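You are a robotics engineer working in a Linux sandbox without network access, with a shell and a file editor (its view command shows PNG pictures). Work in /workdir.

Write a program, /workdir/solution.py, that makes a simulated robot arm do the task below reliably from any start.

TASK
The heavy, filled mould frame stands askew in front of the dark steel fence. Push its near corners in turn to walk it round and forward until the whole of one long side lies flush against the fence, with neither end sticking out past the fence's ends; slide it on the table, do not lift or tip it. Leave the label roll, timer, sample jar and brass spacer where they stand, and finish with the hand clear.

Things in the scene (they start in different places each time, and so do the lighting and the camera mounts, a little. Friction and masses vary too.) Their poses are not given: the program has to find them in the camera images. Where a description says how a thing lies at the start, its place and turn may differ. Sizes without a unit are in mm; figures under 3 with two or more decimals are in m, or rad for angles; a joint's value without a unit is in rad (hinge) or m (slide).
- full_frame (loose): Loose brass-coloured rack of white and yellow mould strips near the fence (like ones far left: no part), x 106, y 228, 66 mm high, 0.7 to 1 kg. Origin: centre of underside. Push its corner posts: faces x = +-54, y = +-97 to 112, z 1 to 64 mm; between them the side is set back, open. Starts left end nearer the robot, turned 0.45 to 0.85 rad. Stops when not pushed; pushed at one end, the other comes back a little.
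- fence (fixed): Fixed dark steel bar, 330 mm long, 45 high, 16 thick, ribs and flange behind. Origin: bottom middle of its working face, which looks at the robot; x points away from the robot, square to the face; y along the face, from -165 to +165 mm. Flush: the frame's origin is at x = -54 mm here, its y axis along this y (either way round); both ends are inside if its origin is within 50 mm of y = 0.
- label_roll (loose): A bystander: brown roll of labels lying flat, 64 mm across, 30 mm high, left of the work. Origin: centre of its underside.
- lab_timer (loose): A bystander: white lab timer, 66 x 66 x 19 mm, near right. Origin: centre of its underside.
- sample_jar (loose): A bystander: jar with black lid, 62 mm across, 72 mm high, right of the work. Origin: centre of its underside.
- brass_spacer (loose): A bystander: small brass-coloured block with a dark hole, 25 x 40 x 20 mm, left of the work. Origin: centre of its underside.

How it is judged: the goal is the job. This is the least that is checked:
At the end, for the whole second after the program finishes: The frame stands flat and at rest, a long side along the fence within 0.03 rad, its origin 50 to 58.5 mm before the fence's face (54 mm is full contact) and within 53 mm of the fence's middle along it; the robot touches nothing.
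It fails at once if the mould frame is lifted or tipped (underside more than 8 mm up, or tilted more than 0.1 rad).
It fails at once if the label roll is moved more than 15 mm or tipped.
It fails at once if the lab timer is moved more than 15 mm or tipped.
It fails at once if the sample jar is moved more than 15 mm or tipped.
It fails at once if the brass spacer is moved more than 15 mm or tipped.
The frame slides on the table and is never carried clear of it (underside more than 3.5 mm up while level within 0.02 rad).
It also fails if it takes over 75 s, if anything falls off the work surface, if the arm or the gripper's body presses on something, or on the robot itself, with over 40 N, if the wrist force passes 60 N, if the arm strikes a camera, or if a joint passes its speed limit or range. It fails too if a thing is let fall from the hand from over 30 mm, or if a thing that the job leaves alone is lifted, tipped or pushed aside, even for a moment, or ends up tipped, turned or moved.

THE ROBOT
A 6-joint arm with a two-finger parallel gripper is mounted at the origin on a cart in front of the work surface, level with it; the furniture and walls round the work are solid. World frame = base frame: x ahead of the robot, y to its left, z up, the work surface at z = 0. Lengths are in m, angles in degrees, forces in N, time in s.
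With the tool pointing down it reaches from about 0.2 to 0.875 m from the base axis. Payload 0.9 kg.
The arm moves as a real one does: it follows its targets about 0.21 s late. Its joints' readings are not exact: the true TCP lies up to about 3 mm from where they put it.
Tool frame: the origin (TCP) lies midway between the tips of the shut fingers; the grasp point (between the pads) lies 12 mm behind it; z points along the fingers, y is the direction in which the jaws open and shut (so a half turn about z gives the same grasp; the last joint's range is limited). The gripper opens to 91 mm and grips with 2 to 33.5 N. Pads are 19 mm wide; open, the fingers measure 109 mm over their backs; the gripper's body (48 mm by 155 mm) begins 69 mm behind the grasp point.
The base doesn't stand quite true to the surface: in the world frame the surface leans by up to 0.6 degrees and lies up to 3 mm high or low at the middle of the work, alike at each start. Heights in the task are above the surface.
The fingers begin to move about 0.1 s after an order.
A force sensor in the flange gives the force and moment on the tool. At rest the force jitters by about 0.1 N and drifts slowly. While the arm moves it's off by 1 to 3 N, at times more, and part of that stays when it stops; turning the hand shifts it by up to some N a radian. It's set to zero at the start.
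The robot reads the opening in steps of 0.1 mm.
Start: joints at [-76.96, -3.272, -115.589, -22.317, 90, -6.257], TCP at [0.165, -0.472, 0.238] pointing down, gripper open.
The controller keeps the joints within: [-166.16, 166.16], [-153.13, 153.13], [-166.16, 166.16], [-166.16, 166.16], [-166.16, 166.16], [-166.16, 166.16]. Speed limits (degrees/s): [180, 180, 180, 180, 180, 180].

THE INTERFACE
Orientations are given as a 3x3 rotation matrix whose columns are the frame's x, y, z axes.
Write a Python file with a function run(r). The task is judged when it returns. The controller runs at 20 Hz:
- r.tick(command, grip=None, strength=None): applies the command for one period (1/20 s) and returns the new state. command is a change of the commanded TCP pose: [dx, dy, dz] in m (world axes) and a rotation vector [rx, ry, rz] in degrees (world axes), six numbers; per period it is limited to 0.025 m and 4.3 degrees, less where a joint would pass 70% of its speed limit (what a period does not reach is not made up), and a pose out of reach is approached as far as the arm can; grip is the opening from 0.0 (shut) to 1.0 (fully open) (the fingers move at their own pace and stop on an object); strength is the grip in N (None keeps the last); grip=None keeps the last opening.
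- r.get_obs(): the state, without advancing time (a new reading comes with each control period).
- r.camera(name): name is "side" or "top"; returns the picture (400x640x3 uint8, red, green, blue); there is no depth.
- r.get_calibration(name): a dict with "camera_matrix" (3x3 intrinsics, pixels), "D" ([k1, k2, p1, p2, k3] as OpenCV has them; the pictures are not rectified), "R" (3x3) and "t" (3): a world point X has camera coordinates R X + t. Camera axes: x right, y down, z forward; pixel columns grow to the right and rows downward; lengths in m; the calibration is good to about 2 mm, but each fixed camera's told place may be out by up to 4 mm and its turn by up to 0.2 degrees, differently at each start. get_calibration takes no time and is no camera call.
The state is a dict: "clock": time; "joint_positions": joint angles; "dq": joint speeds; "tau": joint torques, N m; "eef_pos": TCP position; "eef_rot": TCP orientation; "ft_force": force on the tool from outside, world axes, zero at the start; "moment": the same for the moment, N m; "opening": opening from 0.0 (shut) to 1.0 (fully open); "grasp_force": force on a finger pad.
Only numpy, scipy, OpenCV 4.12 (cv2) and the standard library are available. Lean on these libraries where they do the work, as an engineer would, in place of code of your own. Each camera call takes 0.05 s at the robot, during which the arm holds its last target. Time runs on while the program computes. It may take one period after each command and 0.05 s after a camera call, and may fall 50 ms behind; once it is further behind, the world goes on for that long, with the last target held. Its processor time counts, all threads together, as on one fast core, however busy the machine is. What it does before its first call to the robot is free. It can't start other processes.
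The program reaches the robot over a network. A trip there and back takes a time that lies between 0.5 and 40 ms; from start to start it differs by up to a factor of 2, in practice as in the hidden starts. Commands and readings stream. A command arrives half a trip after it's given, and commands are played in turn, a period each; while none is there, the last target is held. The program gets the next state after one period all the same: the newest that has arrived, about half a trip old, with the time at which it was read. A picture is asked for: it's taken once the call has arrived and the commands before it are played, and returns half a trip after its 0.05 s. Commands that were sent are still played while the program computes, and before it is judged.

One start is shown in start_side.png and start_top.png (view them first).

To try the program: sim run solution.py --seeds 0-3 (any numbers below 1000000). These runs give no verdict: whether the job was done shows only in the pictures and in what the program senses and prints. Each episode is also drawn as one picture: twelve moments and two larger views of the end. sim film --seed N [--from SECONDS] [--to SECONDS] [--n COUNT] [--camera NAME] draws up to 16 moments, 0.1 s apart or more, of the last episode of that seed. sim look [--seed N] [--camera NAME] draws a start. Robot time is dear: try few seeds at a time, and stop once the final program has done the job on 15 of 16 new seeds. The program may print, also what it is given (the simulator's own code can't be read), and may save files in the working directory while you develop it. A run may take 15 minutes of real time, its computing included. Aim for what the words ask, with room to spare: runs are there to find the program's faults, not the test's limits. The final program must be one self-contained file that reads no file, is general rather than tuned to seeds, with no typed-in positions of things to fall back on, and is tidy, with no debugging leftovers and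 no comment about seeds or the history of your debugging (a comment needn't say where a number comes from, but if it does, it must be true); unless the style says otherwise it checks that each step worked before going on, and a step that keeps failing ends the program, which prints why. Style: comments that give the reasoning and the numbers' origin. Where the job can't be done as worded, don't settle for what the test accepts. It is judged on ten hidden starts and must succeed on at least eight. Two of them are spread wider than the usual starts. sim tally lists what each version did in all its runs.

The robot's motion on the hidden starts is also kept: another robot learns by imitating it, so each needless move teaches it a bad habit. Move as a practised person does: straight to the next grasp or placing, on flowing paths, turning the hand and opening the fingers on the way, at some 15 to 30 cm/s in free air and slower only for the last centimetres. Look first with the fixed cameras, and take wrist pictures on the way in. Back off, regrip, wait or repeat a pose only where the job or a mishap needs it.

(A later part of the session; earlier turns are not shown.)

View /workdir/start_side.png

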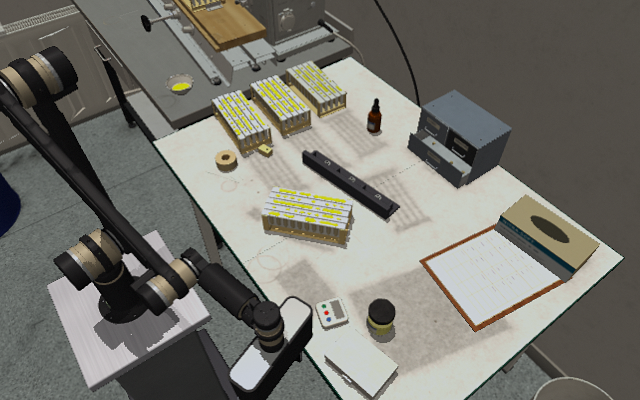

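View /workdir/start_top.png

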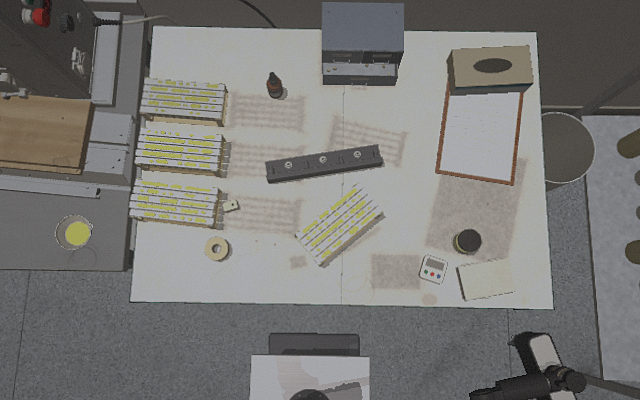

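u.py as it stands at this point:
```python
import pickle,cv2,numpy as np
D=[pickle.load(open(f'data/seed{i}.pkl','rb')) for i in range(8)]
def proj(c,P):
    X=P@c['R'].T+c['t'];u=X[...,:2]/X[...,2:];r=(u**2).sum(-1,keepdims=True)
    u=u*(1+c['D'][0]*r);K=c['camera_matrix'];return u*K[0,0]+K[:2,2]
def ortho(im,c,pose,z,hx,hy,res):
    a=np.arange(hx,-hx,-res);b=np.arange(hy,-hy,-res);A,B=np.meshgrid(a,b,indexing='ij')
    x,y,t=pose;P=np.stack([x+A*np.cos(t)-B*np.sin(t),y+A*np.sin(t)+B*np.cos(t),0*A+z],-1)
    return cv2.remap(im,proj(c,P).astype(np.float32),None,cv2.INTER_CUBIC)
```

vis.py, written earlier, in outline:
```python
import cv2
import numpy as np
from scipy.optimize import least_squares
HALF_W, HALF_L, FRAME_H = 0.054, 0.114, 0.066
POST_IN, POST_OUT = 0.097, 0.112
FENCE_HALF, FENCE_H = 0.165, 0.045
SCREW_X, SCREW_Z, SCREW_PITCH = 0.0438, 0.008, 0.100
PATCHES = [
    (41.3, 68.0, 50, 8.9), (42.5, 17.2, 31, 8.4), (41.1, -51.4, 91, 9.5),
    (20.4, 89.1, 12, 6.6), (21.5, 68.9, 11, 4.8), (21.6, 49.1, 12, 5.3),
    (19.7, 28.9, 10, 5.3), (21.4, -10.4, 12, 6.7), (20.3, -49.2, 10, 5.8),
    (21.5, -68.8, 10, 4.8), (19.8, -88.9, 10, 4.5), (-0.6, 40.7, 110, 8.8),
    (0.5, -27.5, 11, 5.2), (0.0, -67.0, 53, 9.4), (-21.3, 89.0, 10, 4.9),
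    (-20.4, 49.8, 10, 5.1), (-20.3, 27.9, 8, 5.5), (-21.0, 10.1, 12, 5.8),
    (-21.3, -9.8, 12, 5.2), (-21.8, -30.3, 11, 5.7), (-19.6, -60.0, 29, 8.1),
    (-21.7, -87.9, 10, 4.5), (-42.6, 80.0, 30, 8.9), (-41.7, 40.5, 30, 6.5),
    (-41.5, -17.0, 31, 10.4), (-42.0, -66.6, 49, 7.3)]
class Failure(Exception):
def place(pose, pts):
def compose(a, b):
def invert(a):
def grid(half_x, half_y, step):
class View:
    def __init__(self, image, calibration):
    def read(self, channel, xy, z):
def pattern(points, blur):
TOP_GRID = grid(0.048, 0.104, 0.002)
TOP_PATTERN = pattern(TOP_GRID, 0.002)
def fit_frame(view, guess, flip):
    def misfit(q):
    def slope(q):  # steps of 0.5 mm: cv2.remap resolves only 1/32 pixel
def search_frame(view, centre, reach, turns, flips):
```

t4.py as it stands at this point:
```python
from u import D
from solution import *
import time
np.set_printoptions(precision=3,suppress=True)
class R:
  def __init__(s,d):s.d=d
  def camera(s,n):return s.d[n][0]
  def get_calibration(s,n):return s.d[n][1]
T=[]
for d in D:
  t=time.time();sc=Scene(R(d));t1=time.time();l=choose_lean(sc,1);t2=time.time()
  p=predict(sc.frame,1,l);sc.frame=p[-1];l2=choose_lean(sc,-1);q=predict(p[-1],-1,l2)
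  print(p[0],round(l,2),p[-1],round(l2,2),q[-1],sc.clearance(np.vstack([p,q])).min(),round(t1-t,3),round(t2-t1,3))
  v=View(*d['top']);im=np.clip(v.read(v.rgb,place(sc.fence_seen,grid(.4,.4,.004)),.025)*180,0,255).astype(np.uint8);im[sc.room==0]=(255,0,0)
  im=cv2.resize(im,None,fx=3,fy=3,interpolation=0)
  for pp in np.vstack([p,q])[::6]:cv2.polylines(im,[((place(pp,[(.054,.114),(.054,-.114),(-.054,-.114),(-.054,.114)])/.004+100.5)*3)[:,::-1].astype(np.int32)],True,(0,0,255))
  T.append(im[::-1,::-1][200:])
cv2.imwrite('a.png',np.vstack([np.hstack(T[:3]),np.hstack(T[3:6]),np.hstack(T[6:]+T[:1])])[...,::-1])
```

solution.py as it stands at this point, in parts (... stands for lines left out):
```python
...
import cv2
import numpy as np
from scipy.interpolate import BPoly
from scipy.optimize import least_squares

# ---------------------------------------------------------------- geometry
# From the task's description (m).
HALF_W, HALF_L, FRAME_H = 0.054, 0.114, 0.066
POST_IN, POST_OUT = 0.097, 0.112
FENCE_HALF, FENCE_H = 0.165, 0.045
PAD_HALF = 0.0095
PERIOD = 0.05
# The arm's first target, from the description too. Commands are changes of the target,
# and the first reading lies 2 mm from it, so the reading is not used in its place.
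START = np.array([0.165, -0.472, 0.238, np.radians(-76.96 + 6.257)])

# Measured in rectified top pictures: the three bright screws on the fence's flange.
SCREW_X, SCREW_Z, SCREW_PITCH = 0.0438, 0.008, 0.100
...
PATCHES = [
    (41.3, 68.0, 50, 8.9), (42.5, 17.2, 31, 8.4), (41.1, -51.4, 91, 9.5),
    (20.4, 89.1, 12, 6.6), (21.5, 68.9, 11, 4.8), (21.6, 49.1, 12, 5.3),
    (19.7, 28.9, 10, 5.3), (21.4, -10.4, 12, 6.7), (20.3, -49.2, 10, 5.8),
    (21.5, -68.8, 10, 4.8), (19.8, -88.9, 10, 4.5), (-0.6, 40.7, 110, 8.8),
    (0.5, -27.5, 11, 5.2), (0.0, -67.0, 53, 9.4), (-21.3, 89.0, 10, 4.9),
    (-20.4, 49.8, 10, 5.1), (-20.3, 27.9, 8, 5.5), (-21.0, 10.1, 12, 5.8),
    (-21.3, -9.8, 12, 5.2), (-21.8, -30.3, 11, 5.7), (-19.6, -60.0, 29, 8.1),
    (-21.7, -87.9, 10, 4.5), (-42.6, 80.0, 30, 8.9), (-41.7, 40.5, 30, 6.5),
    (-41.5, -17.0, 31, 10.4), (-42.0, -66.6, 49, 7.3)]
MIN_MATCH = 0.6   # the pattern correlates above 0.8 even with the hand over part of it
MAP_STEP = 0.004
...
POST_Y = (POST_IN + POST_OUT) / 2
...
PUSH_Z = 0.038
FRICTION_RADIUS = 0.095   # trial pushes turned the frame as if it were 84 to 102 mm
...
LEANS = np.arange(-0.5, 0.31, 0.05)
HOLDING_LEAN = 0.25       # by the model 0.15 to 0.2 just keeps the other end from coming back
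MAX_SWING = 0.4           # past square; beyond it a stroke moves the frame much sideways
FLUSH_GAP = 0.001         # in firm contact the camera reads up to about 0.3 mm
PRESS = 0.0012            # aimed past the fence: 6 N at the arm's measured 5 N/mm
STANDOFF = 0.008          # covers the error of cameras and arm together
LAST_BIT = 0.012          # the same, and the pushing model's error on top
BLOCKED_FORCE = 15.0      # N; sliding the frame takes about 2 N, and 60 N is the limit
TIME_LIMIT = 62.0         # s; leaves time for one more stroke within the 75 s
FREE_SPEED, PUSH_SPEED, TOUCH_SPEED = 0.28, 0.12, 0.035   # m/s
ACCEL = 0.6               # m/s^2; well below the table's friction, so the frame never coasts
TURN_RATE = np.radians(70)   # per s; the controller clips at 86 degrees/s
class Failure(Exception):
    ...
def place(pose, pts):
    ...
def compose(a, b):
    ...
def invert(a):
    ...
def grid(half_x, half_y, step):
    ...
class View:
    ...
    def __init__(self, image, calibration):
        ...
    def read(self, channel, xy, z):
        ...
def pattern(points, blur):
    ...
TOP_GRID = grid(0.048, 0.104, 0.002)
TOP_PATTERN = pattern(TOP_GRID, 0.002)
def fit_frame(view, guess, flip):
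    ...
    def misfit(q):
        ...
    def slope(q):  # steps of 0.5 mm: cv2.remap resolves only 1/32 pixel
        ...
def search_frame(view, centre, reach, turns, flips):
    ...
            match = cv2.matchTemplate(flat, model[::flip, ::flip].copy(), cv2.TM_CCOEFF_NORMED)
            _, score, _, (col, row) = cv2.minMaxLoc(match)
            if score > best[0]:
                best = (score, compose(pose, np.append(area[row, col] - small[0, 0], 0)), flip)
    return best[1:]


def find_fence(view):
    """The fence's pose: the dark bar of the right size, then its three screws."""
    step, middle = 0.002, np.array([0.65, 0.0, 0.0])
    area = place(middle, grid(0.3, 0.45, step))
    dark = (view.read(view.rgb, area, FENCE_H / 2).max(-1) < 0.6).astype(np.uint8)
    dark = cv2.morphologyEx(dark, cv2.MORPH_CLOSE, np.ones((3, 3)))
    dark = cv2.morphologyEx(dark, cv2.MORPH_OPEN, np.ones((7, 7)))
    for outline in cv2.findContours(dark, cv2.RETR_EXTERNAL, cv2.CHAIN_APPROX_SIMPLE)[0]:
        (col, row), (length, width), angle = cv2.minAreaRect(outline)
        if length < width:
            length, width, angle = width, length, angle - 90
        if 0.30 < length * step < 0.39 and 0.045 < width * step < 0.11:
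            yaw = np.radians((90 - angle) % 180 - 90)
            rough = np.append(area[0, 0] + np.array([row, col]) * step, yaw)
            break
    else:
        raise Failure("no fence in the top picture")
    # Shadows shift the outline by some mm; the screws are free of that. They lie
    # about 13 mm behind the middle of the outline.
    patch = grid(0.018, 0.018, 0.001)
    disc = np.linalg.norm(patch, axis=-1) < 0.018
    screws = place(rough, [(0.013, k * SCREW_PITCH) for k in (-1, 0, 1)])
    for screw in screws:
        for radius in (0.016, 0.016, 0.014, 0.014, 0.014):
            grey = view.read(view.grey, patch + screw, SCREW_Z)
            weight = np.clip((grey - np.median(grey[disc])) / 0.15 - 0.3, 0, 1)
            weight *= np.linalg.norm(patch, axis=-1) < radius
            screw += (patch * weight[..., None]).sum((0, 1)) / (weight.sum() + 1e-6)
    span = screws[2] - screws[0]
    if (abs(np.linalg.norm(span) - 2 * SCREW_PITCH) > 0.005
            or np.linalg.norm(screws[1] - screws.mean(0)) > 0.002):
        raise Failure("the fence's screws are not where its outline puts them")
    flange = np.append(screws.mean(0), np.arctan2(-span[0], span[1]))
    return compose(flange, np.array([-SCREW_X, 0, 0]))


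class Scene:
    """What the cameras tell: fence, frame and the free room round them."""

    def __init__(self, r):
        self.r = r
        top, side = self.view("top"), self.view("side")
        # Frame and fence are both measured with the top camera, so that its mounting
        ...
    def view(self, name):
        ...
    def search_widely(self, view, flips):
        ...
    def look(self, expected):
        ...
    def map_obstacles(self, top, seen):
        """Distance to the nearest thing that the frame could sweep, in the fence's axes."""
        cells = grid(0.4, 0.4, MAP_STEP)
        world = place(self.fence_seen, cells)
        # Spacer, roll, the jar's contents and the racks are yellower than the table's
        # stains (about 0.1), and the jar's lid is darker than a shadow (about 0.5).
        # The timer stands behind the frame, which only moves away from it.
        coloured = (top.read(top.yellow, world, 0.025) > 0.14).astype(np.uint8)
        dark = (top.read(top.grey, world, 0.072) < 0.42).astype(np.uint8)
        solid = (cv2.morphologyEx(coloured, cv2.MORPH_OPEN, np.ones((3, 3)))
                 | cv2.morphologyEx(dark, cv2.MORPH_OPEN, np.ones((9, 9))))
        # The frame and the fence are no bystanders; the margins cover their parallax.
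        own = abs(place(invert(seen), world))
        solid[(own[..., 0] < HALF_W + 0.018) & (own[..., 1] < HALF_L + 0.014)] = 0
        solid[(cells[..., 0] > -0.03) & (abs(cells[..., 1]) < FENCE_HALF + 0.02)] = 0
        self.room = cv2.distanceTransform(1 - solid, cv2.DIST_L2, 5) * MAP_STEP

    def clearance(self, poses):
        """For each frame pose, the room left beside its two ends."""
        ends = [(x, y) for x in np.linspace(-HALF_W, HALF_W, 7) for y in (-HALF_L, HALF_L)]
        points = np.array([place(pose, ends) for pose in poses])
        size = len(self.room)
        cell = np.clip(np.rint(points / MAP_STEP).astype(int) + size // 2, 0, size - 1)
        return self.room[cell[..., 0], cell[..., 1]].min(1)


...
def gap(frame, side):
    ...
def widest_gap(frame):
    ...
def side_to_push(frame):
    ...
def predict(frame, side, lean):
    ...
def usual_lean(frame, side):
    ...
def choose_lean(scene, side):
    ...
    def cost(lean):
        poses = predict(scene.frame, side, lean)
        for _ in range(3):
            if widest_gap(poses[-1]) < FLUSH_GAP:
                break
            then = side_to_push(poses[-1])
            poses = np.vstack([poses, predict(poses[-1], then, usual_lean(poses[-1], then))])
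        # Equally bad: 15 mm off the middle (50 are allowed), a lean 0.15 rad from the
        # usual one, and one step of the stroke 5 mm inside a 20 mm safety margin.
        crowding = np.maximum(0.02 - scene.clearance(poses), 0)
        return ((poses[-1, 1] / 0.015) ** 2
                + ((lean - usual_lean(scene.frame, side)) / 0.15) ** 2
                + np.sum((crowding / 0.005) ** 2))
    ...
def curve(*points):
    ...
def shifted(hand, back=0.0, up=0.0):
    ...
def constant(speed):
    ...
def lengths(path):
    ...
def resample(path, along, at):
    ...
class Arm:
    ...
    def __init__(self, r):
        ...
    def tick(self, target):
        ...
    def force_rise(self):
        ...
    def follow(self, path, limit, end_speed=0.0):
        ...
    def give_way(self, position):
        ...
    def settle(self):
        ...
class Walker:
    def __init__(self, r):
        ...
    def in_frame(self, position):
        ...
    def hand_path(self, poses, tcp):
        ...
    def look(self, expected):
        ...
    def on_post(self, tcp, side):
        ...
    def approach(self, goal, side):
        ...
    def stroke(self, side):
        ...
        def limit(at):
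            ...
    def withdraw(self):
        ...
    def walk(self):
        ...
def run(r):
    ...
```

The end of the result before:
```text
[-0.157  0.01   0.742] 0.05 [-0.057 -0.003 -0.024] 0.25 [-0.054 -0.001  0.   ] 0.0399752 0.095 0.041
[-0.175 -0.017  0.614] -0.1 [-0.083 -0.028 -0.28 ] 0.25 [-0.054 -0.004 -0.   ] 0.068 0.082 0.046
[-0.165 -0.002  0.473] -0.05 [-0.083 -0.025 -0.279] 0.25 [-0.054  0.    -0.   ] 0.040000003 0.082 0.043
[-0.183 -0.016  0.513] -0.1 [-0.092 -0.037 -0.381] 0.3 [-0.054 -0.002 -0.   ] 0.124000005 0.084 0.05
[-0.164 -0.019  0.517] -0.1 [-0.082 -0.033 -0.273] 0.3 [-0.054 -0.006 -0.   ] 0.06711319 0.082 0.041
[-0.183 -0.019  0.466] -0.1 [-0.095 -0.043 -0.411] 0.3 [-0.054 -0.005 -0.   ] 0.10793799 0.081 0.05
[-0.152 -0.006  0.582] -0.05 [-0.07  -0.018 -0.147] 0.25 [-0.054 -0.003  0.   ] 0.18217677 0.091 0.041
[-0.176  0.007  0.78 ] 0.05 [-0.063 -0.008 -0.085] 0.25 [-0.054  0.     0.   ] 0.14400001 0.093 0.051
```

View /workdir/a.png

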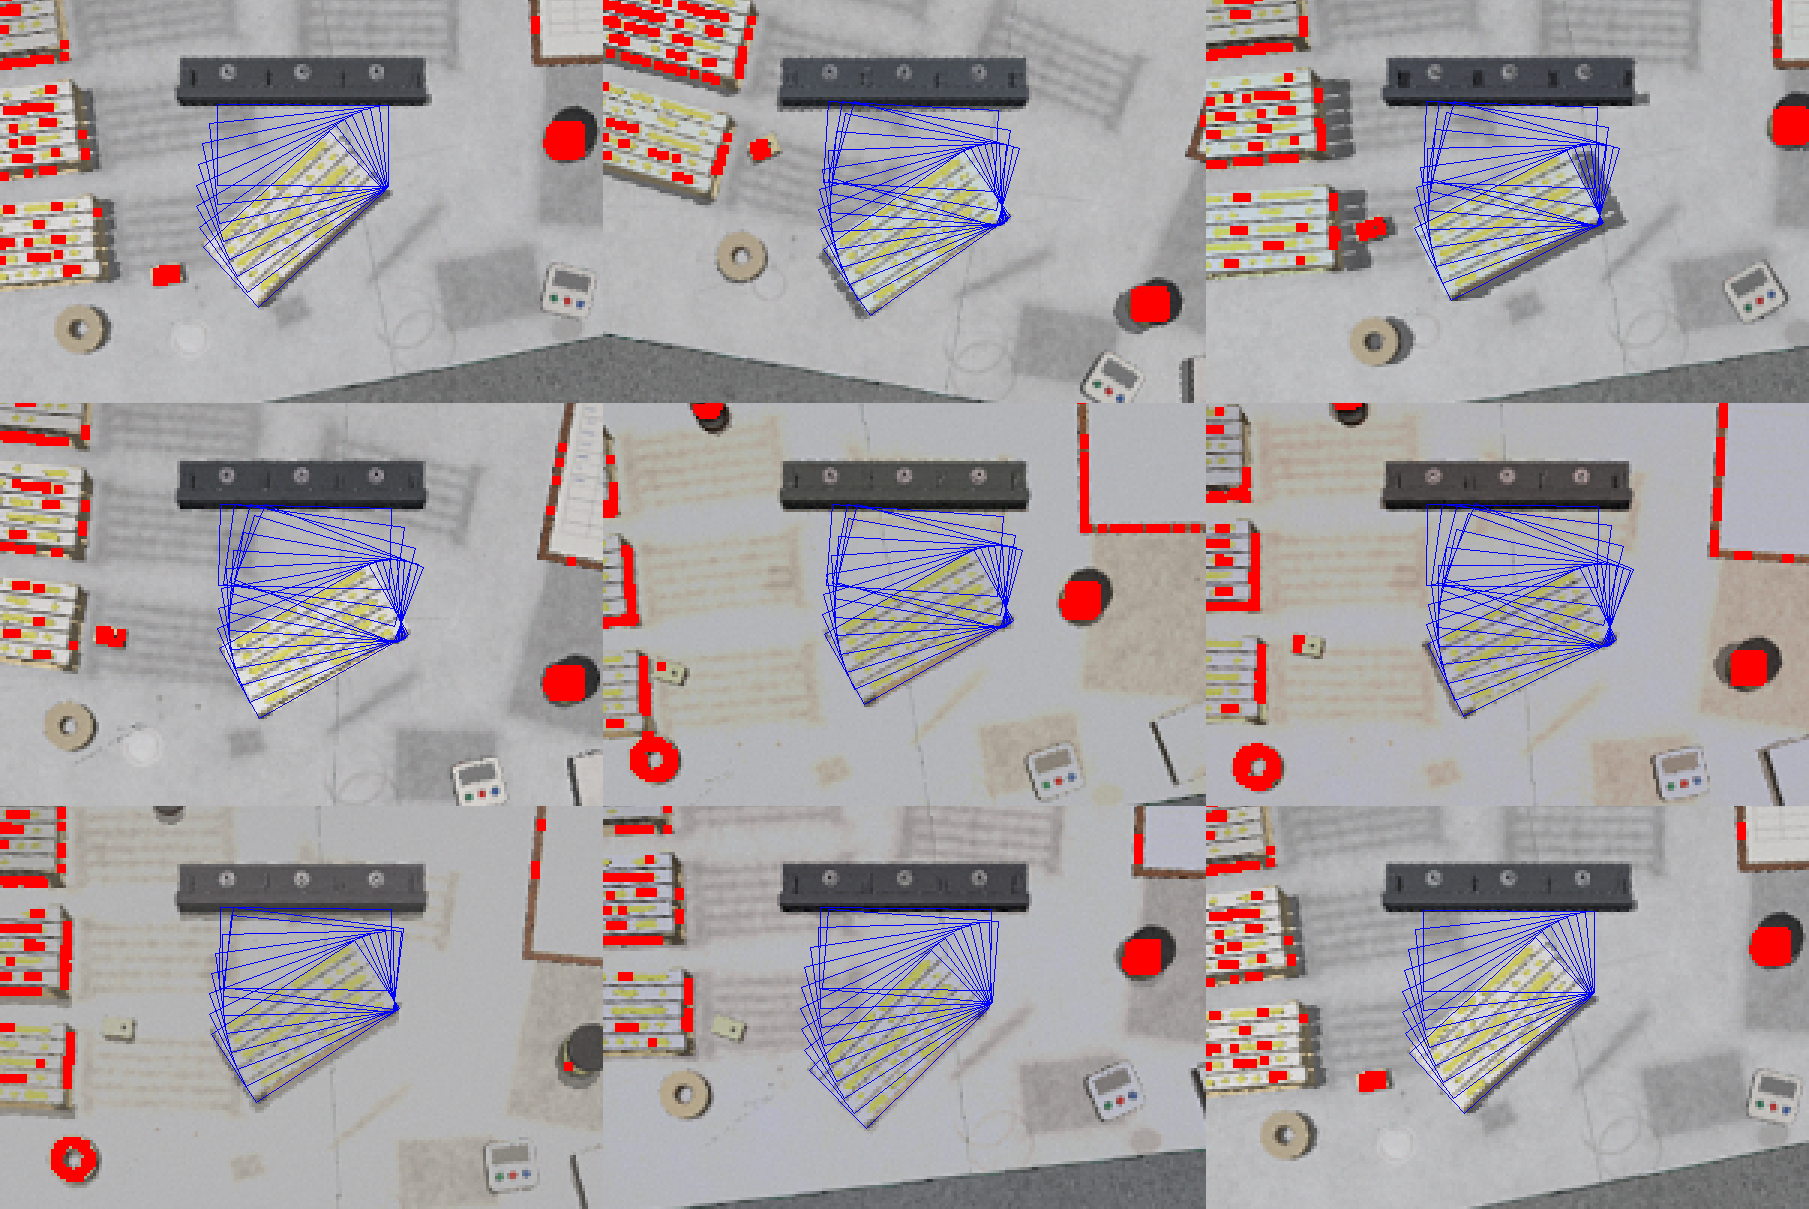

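```bash
cd /workdir; cat > t5.py <<'E'
from u import D
from solution import *
T=[]
for d in D:
  v=View(*d['top']);f=find_fence(v)
  print('fence',np.percentile(v.read(v.rgb,place(f,grid(.02,.15,.002)+[.035,0]),.01).max(-1),[10,50,90]))
  w=place(f,grid(.4,.4,.004)); y=v.read(cv2.blur(v.yellow,(2,2)),w,.025); g=v.read(v.grey,w,.072)
  y8=np.clip(y*500+20,0,255).astype(np.uint8); loc=(y8.astype(float)-cv2.medianBlur(y8,31))/500
  m=cv2.morphologyEx((loc>.06).astype(np.uint8),cv2.MORPH_OPEN,np.ones((3,3)))
  lid=np.percentile(v.read(v.rgb,place(f,grid(.02,.15,.002)+[.035,0]),.01)[...,1],50)
  k=cv2.morphologyEx((g<lid).astype(np.uint8),cv2.MORPH_OPEN,cv2.getStructuringElement(2,(11,11)))
  im=np.clip(v.read(v.rgb,w,.025)*180,0,255).astype(np.uint8);im[m>0]=(255,0,0);im[k>0]=(0,255,0)
  T.append(cv2.resize(im,None,fx=3,fy=3,interpolation=0)[::-1,::-1][200:])
cv2.imwrite('a.png',np.vstack([np.hstack(T[:3]),np.hstack(T[3:6]),np.hstack(T[6:]+T[:1])])[...,::-1])
E
python3 t5.py
```

View /workdir/a.png

```text
fence [0.42429787 0.45233387 0.51908624]
fence [0.44246471 0.4733367  0.52394152]
fence [0.39322919 0.44077933 0.49757668]
fence [0.39010417 0.41898674 0.4878788 ]
fence [0.40824854 0.44154251 0.5028832 ]
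fence [0.39617026 0.42909354 0.50391769]
fence [0.48378107 0.51023066 0.57817066]
fence [0.39195943 0.42503518 0.47690216]
```

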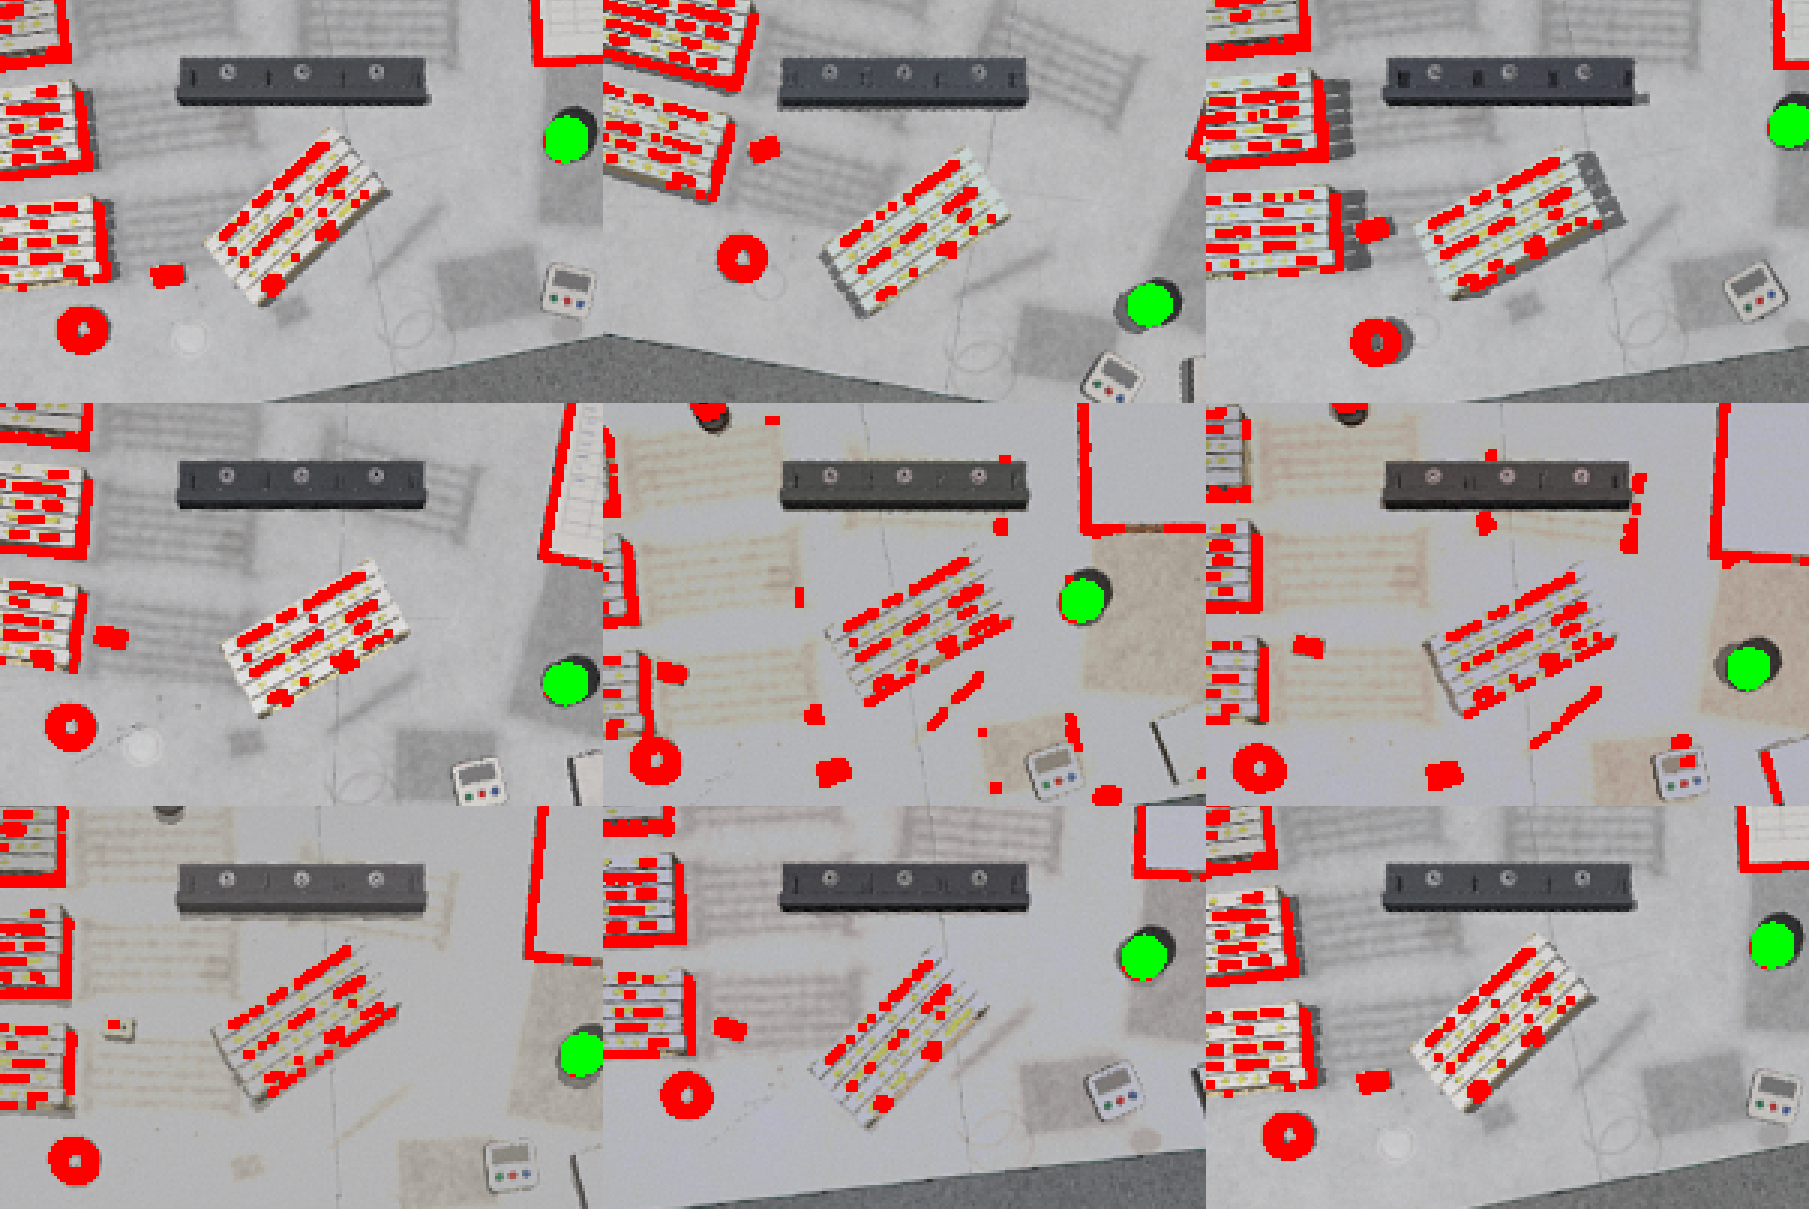

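```bash
cd /workdir; python3 - <<'E'
s=open('solution.py').read()
a=s.index("        # Spacer, roll, the jar's contents");b=s.index("        # The frame and the fence are no")
s=s[:a]+'''        # Spacer, roll and racks are yellower than the table's stains, whose tint depends
        # on the light; the jar's lid is darker than the fence's flange. The timer
        # stands behind the frame, which only moves away from it.
        yellow = top.read(top.yellow, world, 0.025)
        coloured = (yellow > max(0.08, np.percentile(yellow, 85) + 0.03)).astype(np.uint8)
        flange = place(self.fence_seen, grid(0.02, 0.15, MAP_STEP) + (0.035, 0))
        steel = np.median(top.read(top.grey, flange, SCREW_Z))
        dark = (top.read(top.grey, world, JAR_H) < steel).astype(np.uint8)
        lid = cv2.getStructuringElement(cv2.MORPH_ELLIPSE, (11, 11))
        solid = (cv2.morphologyEx(coloured, cv2.MORPH_OPEN, np.ones((3, 3)))
                 | cv2.morphologyEx(dark, cv2.MORPH_OPEN, lid))
'''+s[b:]
s=s.replace("PAD_HALF = 0.0095","JAR_H = 0.072\nPAD_HALF = 0.0095")
s=s.replace('''usual one, and one step of the stroke 5 mm inside a 20 mm safety margin.
        crowding = np.maximum(0.02 - scene.clearance(poses), 0)''','''usual one, and passing a bystander 5 mm inside a 25 mm safety margin.
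        crowding = max(0.025 - scene.clearance(poses), 0)''').replace("np.sum((crowding / 0.005) ** 2))","(crowding / 0.005) ** 2)")
s=s.replace('"""For each frame pose, the room left beside its two ends."""','"""The least room beside the frame\'s two ends over a run of poses."""').replace("cell[..., 1]].min(1)","cell[..., 1]].min()")
a=s.index("def find_fence");b=s.index("class Scene")
s=s[:a]+'''def dark_bars(view):
    """Rough poses of the middles of dark shapes of the fence's size."""
    step = 0.002
    area = grid(0.3, 0.45, step) + (0.65, 0)   # the part of the table within reach
    bright = view.read(view.rgb, area, FENCE_H / 2).max(-1)
    # The steel has 0.4 to 0.55 of the table's brightness, and a shadow not much more.
    for level in (0.6, 0.5, 0.7, 0.42, 0.8):
        dark = cv2.morphologyEx((bright < level).astype(np.uint8), cv2.MORPH_CLOSE, np.ones((3, 3)))
        dark = cv2.morphologyEx(dark, cv2.MORPH_OPEN, np.ones((7, 7)))
        for outline in cv2.findContours(dark, cv2.RETR_EXTERNAL, cv2.CHAIN_APPROX_SIMPLE)[0]:
            (col, row), (length, width), angle = cv2.minAreaRect(outline)
            if length < width:
                length, width, angle = width, length, angle - 90
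            if 0.30 < length * step < 0.39 and 0.045 < width * step < 0.11:
                yaw = np.radians((90 - angle) % 180 - 90)
                yield np.append(area[0, 0] + np.array([row, col]) * step, yaw)


def find_fence(view):
    """The fence's pose from its three screws: shadows shift its outline, but not them."""
    patch = grid(0.022, 0.022, 0.001)
    radius = np.linalg.norm(patch, axis=-1)
    for bar in dark_bars(view):
        # The screws, 20 mm across, lie about 13 mm behind the middle of the outline.
        screws = place(bar, [(0.013, k * SCREW_PITCH) for k in (-1, 0, 1)])
        steel = np.median(view.read(view.grey, place(bar, grid(0.02, 0.15, 0.004)), SCREW_Z))
        for screw in screws:
            for window in (0.016, 0.016, 0.016, 0.014, 0.014, 0.014):
                grey = view.read(view.grey, patch + screw, SCREW_Z)
                weight = np.clip((grey - steel) / 0.15 - 0.3, 0, 1) * (radius < window)
                screw += (patch * weight[..., None]).sum((0, 1)) / (weight.sum() + 1e-6)
        span = screws[2] - screws[0]
        if (abs(np.linalg.norm(span) - 2 * SCREW_PITCH) < 0.004
                and np.linalg.norm(screws[1] - screws.mean(0)) < 0.002):
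            flange = np.append(screws.mean(0), np.arctan2(-span[0], span[1]))
            return compose(flange, np.array([-SCREW_X, 0, 0]))
    raise Failure("no fence in the top picture")


'''+s[b:]
s=s.replace("grid(0.022, 0.022, 0.001)","grid(0.016, 0.016, 0.001)")
open('solution.py','w').write(s)
E
sed -i 's/\[p,q\])).min()/[p,q]))/' t4.py; python3 t4.py
python3 - <<'E'
from u import D
import vis,solution as S,numpy as np
for d in D:
  v=S.View(*d['top']);print(np.round((S.find_fence(v)-vis.find_fence(v))*1e3,2),np.round((S.find_fence(v)-S.find_fence(S.View(d['top2'],d['top'][1])))*1e3,2))
E
cat > dbg_tail.py <<'E'

import pickle, zlib
np.set_printoptions(precision=1,suppress=True,linewidth=200)
_run=run; _look=Walker.look; _tick=Arm.tick; _cl=choose_lean; _ff=fit_frame; LOG=[]; SC=[0]; IM=[]
def fit_frame(*a):
    o=_ff(*a); SC[0]=o[1]; return o
def choose_lean(sc,side):
    l=_cl(sc,side); p=predict(sc.frame,side,l); print('stroke',side,'lean %.2f'%l,'from',sc.frame*1e3,'to',p[-1]*1e3,'room %.0f'%(sc.clearance(p)*1e3)); return l
def look(self,e):
    t=_look(self,e); f=self.scene.frame
    print('  %.2f'%self.r.get_obs()['clock'],f*1e3,'err',(f-e)*1e3,'gaps %.1f %.1f'%(gap(f,1)*1e3,gap(f,-1)*1e3),'tcp',t*1e3,'rise %.1f'%self.arm.force_rise(),'m %.2f'%SC[0]); return t
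def tick(self,t):
    s=_tick(self,t); LOG.append(np.r_[s['clock'],t,s['eef_pos'],s['ft_force'],self.force_rise()]); return s
Walker.look=look; Arm.tick=tick
def run(r):
    _run(r); k=zlib.crc32(np.asarray(r.get_calibration('top')['t']).tobytes())
    np.save('/workdir/data/log_%d.npy'%k,np.array(LOG)); print(k,'max rise',np.array(LOG)[:,-1].max())
E
cat solution.py dbg_tail.py > dbg.py; sim run dbg.py --seeds 3-5
```

View /workdir/a.png

```text
[-0.157  0.01   0.743] 0.05 [-0.057 -0.003 -0.024] 0.25 [-0.054 -0.001  0.   ] 0.0367876 0.097 0.043
[-0.175 -0.017  0.614] -0.1 [-0.083 -0.028 -0.279] 0.25 [-0.054 -0.004  0.   ] 0.056 0.093 0.05
[-0.165 -0.002  0.473] -0.05 [-0.083 -0.024 -0.279] 0.25 [-0.054  0.001 -0.   ] 0.040000003 0.089 0.045
[-0.183 -0.016  0.513] -0.1 [-0.092 -0.037 -0.38 ] 0.3 [-0.054 -0.002 -0.   ] 0.124000005 0.087 0.049
[-0.164 -0.019  0.517] -0.1 [-0.082 -0.033 -0.272] 0.3 [-0.054 -0.006 -0.   ] 0.06711319 0.082 0.042
[-0.183 -0.019  0.467] -0.1 [-0.095 -0.043 -0.411] 0.3 [-0.054 -0.005 -0.   ] 0.1071504 0.093 0.054
[-0.152 -0.005  0.581] -0.05 [-0.07  -0.017 -0.147] 0.25 [-0.054 -0.003  0.   ] 0.116000004 0.096 0.043
[-0.176  0.007  0.78 ] 0.05 [-0.063 -0.008 -0.084] 0.25 [-0.054  0.     0.   ] 0.076000005 0.107 0.062
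[-0.03 -0.02 -0.17] [ 0.   -0.04 -0.12]
[-0.14  0.13 -0.58] [-0.02  0.07 -0.92]
[-0.09 -0.22  0.2 ] [-0.05  0.01 -0.18]
[-0.04  0.02  0.03] [ 0.04 -0.    0.21]
[-0.03  0.03 -0.12] [0.02 0.05 0.18]
[-0.05  0.05 -0.15] [ 0.1   0.04 -0.26]
[-0.08 -0.02  0.47] [-0.01  0.03  0.32]
[-0.04 -0.    0.07] [ 0.07 -0.03 -0.02]
seed 3: ran (13.86 s, 0.22 s of it while the program computed)
  peaks (forces smoothed over 0.04 s; joint_speed as a share of its limit): {'wrist_N': 17.88, 'joint_speed': 0.24}
  printed:
    stroke 1 lean -0.10 from [-182.6  -16.4  513.1] to [ -91.8  -37.3 -380.2] room 124
      4.73 [-113.7  -27.9 -348.4] err [-15.8   4.9 -38.7] gaps 24.7 101.2 tcp [-64.7 100.9] rise 1.1 m 0.88
      5.22 [-108.5  -30.3 -430.9] err [  0.3   1.4 -25. ] gaps 12.7 106.3 tcp [-66.   99.3] rise 3.2 m 0.89
    stroke -1 lean 0.10 from [-108.5  -30.3 -430.9] to [-54.  -10.4   0.5] room 144
      7.71 [ -72.1  -20.4 -102.2] err [-10.5  -5.1 -32.9] gaps 7.0 29.8 tcp [ -65.  -102.5] rise 0.8 m 0.85
      8.38 [-57.3 -11.4  28.6] err [-1.1  0.4  8.3] gaps 6.6 0.2 tcp [ -66.4 -102.4] rise 13.5 m 0.85
    stroke 1 lean 0.25 from [-57.3 -11.4  28.6] to [-54.  -14.5  -0.1] room 146
      8.76 [-57.3 -11.4  28.2] err [-3.4  3.1 28.4] gaps 6.5 0.2 tcp [ -66.4 -102.5] rise 12.9 m 0.85
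    stroke 1 lean 0.25 from [-57.3 -11.4  28.2] to [-54.  -14.5  -0.1] room 146
      9.38 [-57.4 -11.4  26.8] err [-3.4  3.1 26.9] gaps 6.4 0.4 tcp [-68.3 -98.5] rise 11.6 m 0.84
    stroke 1 lean 0.25 from [-57.4 -11.4  26.8] to [-54.  -14.3  -0.1] room 146
      11.37 [-54.7 -12.9  -2.5] err [-0.7  1.4 -2.4] gaps 0.4 1.0 tcp [-66.1 103.7] rise 2.4 m 0.88
    Flush: gaps 0.1 mm left and 1.0 mm right, -13 mm from the fence's middle.
    1151863074 max rise 18.836485391322658
seed 4: ran (14.76 s, 0.17 s of it while the program computed)
  peaks (forces smoothed over 0.04 s; joint_speed as a share of its limit): {'wrist_N': 33.64, 'joint_speed': 0.23}
  printed:
    stroke 1 lean -0.10 from [-163.9  -19.2  517.1] to [ -82.1  -33.2 -272.1] room 67
      4.51 [-104.5  -28.  -190.9] err [-16.6   1.8  19.2] gaps 30.3 72.8 tcp [-60.1 105.3] rise 0.5 m 0.91
      5.38 [ -91.3  -38.6 -375.3] err [ -1.7  -1.  -20.4] gaps 0.0 82.2 tcp [-61.1 105.8] rise 3.7 m 0.92
    stroke -1 lean 0.30 from [ -91.3  -38.6 -375.3] to [-54.   -3.4  -0. ] room 58
      7.59 [ -70.4  -31.  -154.6] err [-10.  -21.  -96.9] gaps -0.2 34.3 tcp [-59.4 -93.8] rise 1.3 m 0.88
      8.36 [-54.8 -20.1  -9.2] err [-0.8 -5.7 -9. ] gaps -0.2 1.8 tcp [-57.3 -88.8] rise 0.8 m 0.85
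    stroke -1 lean 0.25 from [-54.8 -20.1  -9.2] to [-53.9 -19.2  -1. ] room 80
      9.18 [-57.6 -29.7  33.4] err [ -3.7 -10.5  34.4] gaps 7.4 -0.1 tcp [-57.7 -90.5] rise 2.4 m 0.85
    stroke 1 lean 0.25 from [-57.6 -29.7  33.4] to [-53.9 -33.2   0.2] room 64
      11.14 [-54.6 -31.9 -12.4] err [ -0.7   1.3 -12.5] gaps -0.8 2.0 tcp [-61.9 103.7] rise 30.7 m 0.89
    stroke -1 lean 0.25 from [-54.6 -31.9 -12.4] to [-53.6 -30.9  -3.3] room 67
      11.51 [-54.6 -31.9 -11.8] err [-1.  -0.9 -8.4] gaps -0.7 2.0 tcp [-61.9 103.8] rise 15.0 m 0.90
    stroke -1 lean 0.25 from [-54.6 -31.9 -11.8] to [-53.7 -30.9  -2.9] room 68
      11.97 [-54.7 -31.9 -10.3] err [-1.1 -0.9 -7.4] gaps -0.4 1.9 tcp [-62.7 104. ] rise 26.1 m 0.91
    stroke -1 lean 0.25 from [-54.7 -31.9 -10.3] to [-53.8 -31.   -1.8] room 68
      12.34 [-54.7 -31.9 -11. ] err [-0.9 -0.9 -9.1] gaps -0.5 1.9 tcp [-62.3 104.1] rise 0.8 m 0.90
    Stopped: pushing leaves a gap of 1.9 mm
    3605659177 max rise 34.22317671557894
seed 5: ran (15.97 s, 0.16 s of it while the program computed)
  peaks (forces smoothed over 0.04 s; joint_speed as a share of its limit): {'wrist_N': 19.13, 'joint_speed': 0.23}
  printed:
    stroke 1 lean -0.10 from [-183.4  -19.2  466.9] to [ -94.9  -43.1 -410.4] room 108
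      4.72 [-118.2  -32.6 -368.4] err [-17.    5.6 -31.6] gaps 27.5 108.1 tcp [-62.4 102.5] rise 2.8 m 0.91
      5.30 [-113.3  -35.8 -446.2] err [  1.6  -0.5 -39.5] gaps 16.3 113.0 tcp [-66.   98.9] rise 1.8 m 0.92
    stroke -1 lean 0.15 from [-113.3  -35.8 -446.2] to [-54.  -11.1   0. ] room 115
      7.78 [-73.3 -22.8 -97.5] err [-12.9  -7.  -40. ] gaps 8.7 30.5 tcp [ -62.4 -102.2] rise 3.2 m 0.86
      8.51 [-58.  -12.1  37.7] err [-1.3  0.5 13.3] gaps 8.3 -0.1 tcp [ -64.3 -102. ] rise 15.2 m 0.87
    stroke 1 lean 0.25 from [-58.  -12.1  37.7] to [-53.9 -16.    0.5] room 140
      8.89 [-58.  -12.1  38.3] err [-4.1  3.9 37.8] gaps 8.3 -0.2 tcp [ -64.4 -102. ] rise 13.8 m 0.87
    stroke 1 lean 0.25 from [-58.  -12.1  38.3] to [-53.9 -16.    0.8] room 140
      9.52 [-58.  -12.1  37.5] err [-4.1  3.9 36.7] gaps 8.2 -0.2 tcp [-66.4 -97.4] rise 12.2 m 0.88
    stroke 1 lean 0.25 from [-58.  -12.1  37.5] to [-54.  -15.9   1. ] room 144
      11.55 [-54.5 -13.7  -6.6] err [-0.5  2.2 -7.6] gaps -0.3 1.2 tcp [-64.9 103.1] rise 3.4 m 0.88
    stroke -1 lean 0.25 from [-54.5 -13.7  -6.6] to [-53.9 -13.1  -1.2] room 144
      13.47 [-54.2 -13.7  -1.1] err [-0.4 -0.5  0.1] gaps 0.1 0.3 tcp [ -64.4 -104.1] rise 3.3 m 0.87
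    Flush: gaps 0.1 mm left and 0.2 mm right, -14 mm from the fence's middle.
    2956923854 max rise 19.665542747015383
seed 3 drawn, picture: /workdir/pics/film_12_3.png
seed 4 drawn, picture: /workdir/pics/film_12_4.png
seed 5 drawn, picture: /workdir/pics/film_12_5.png
3 run
```

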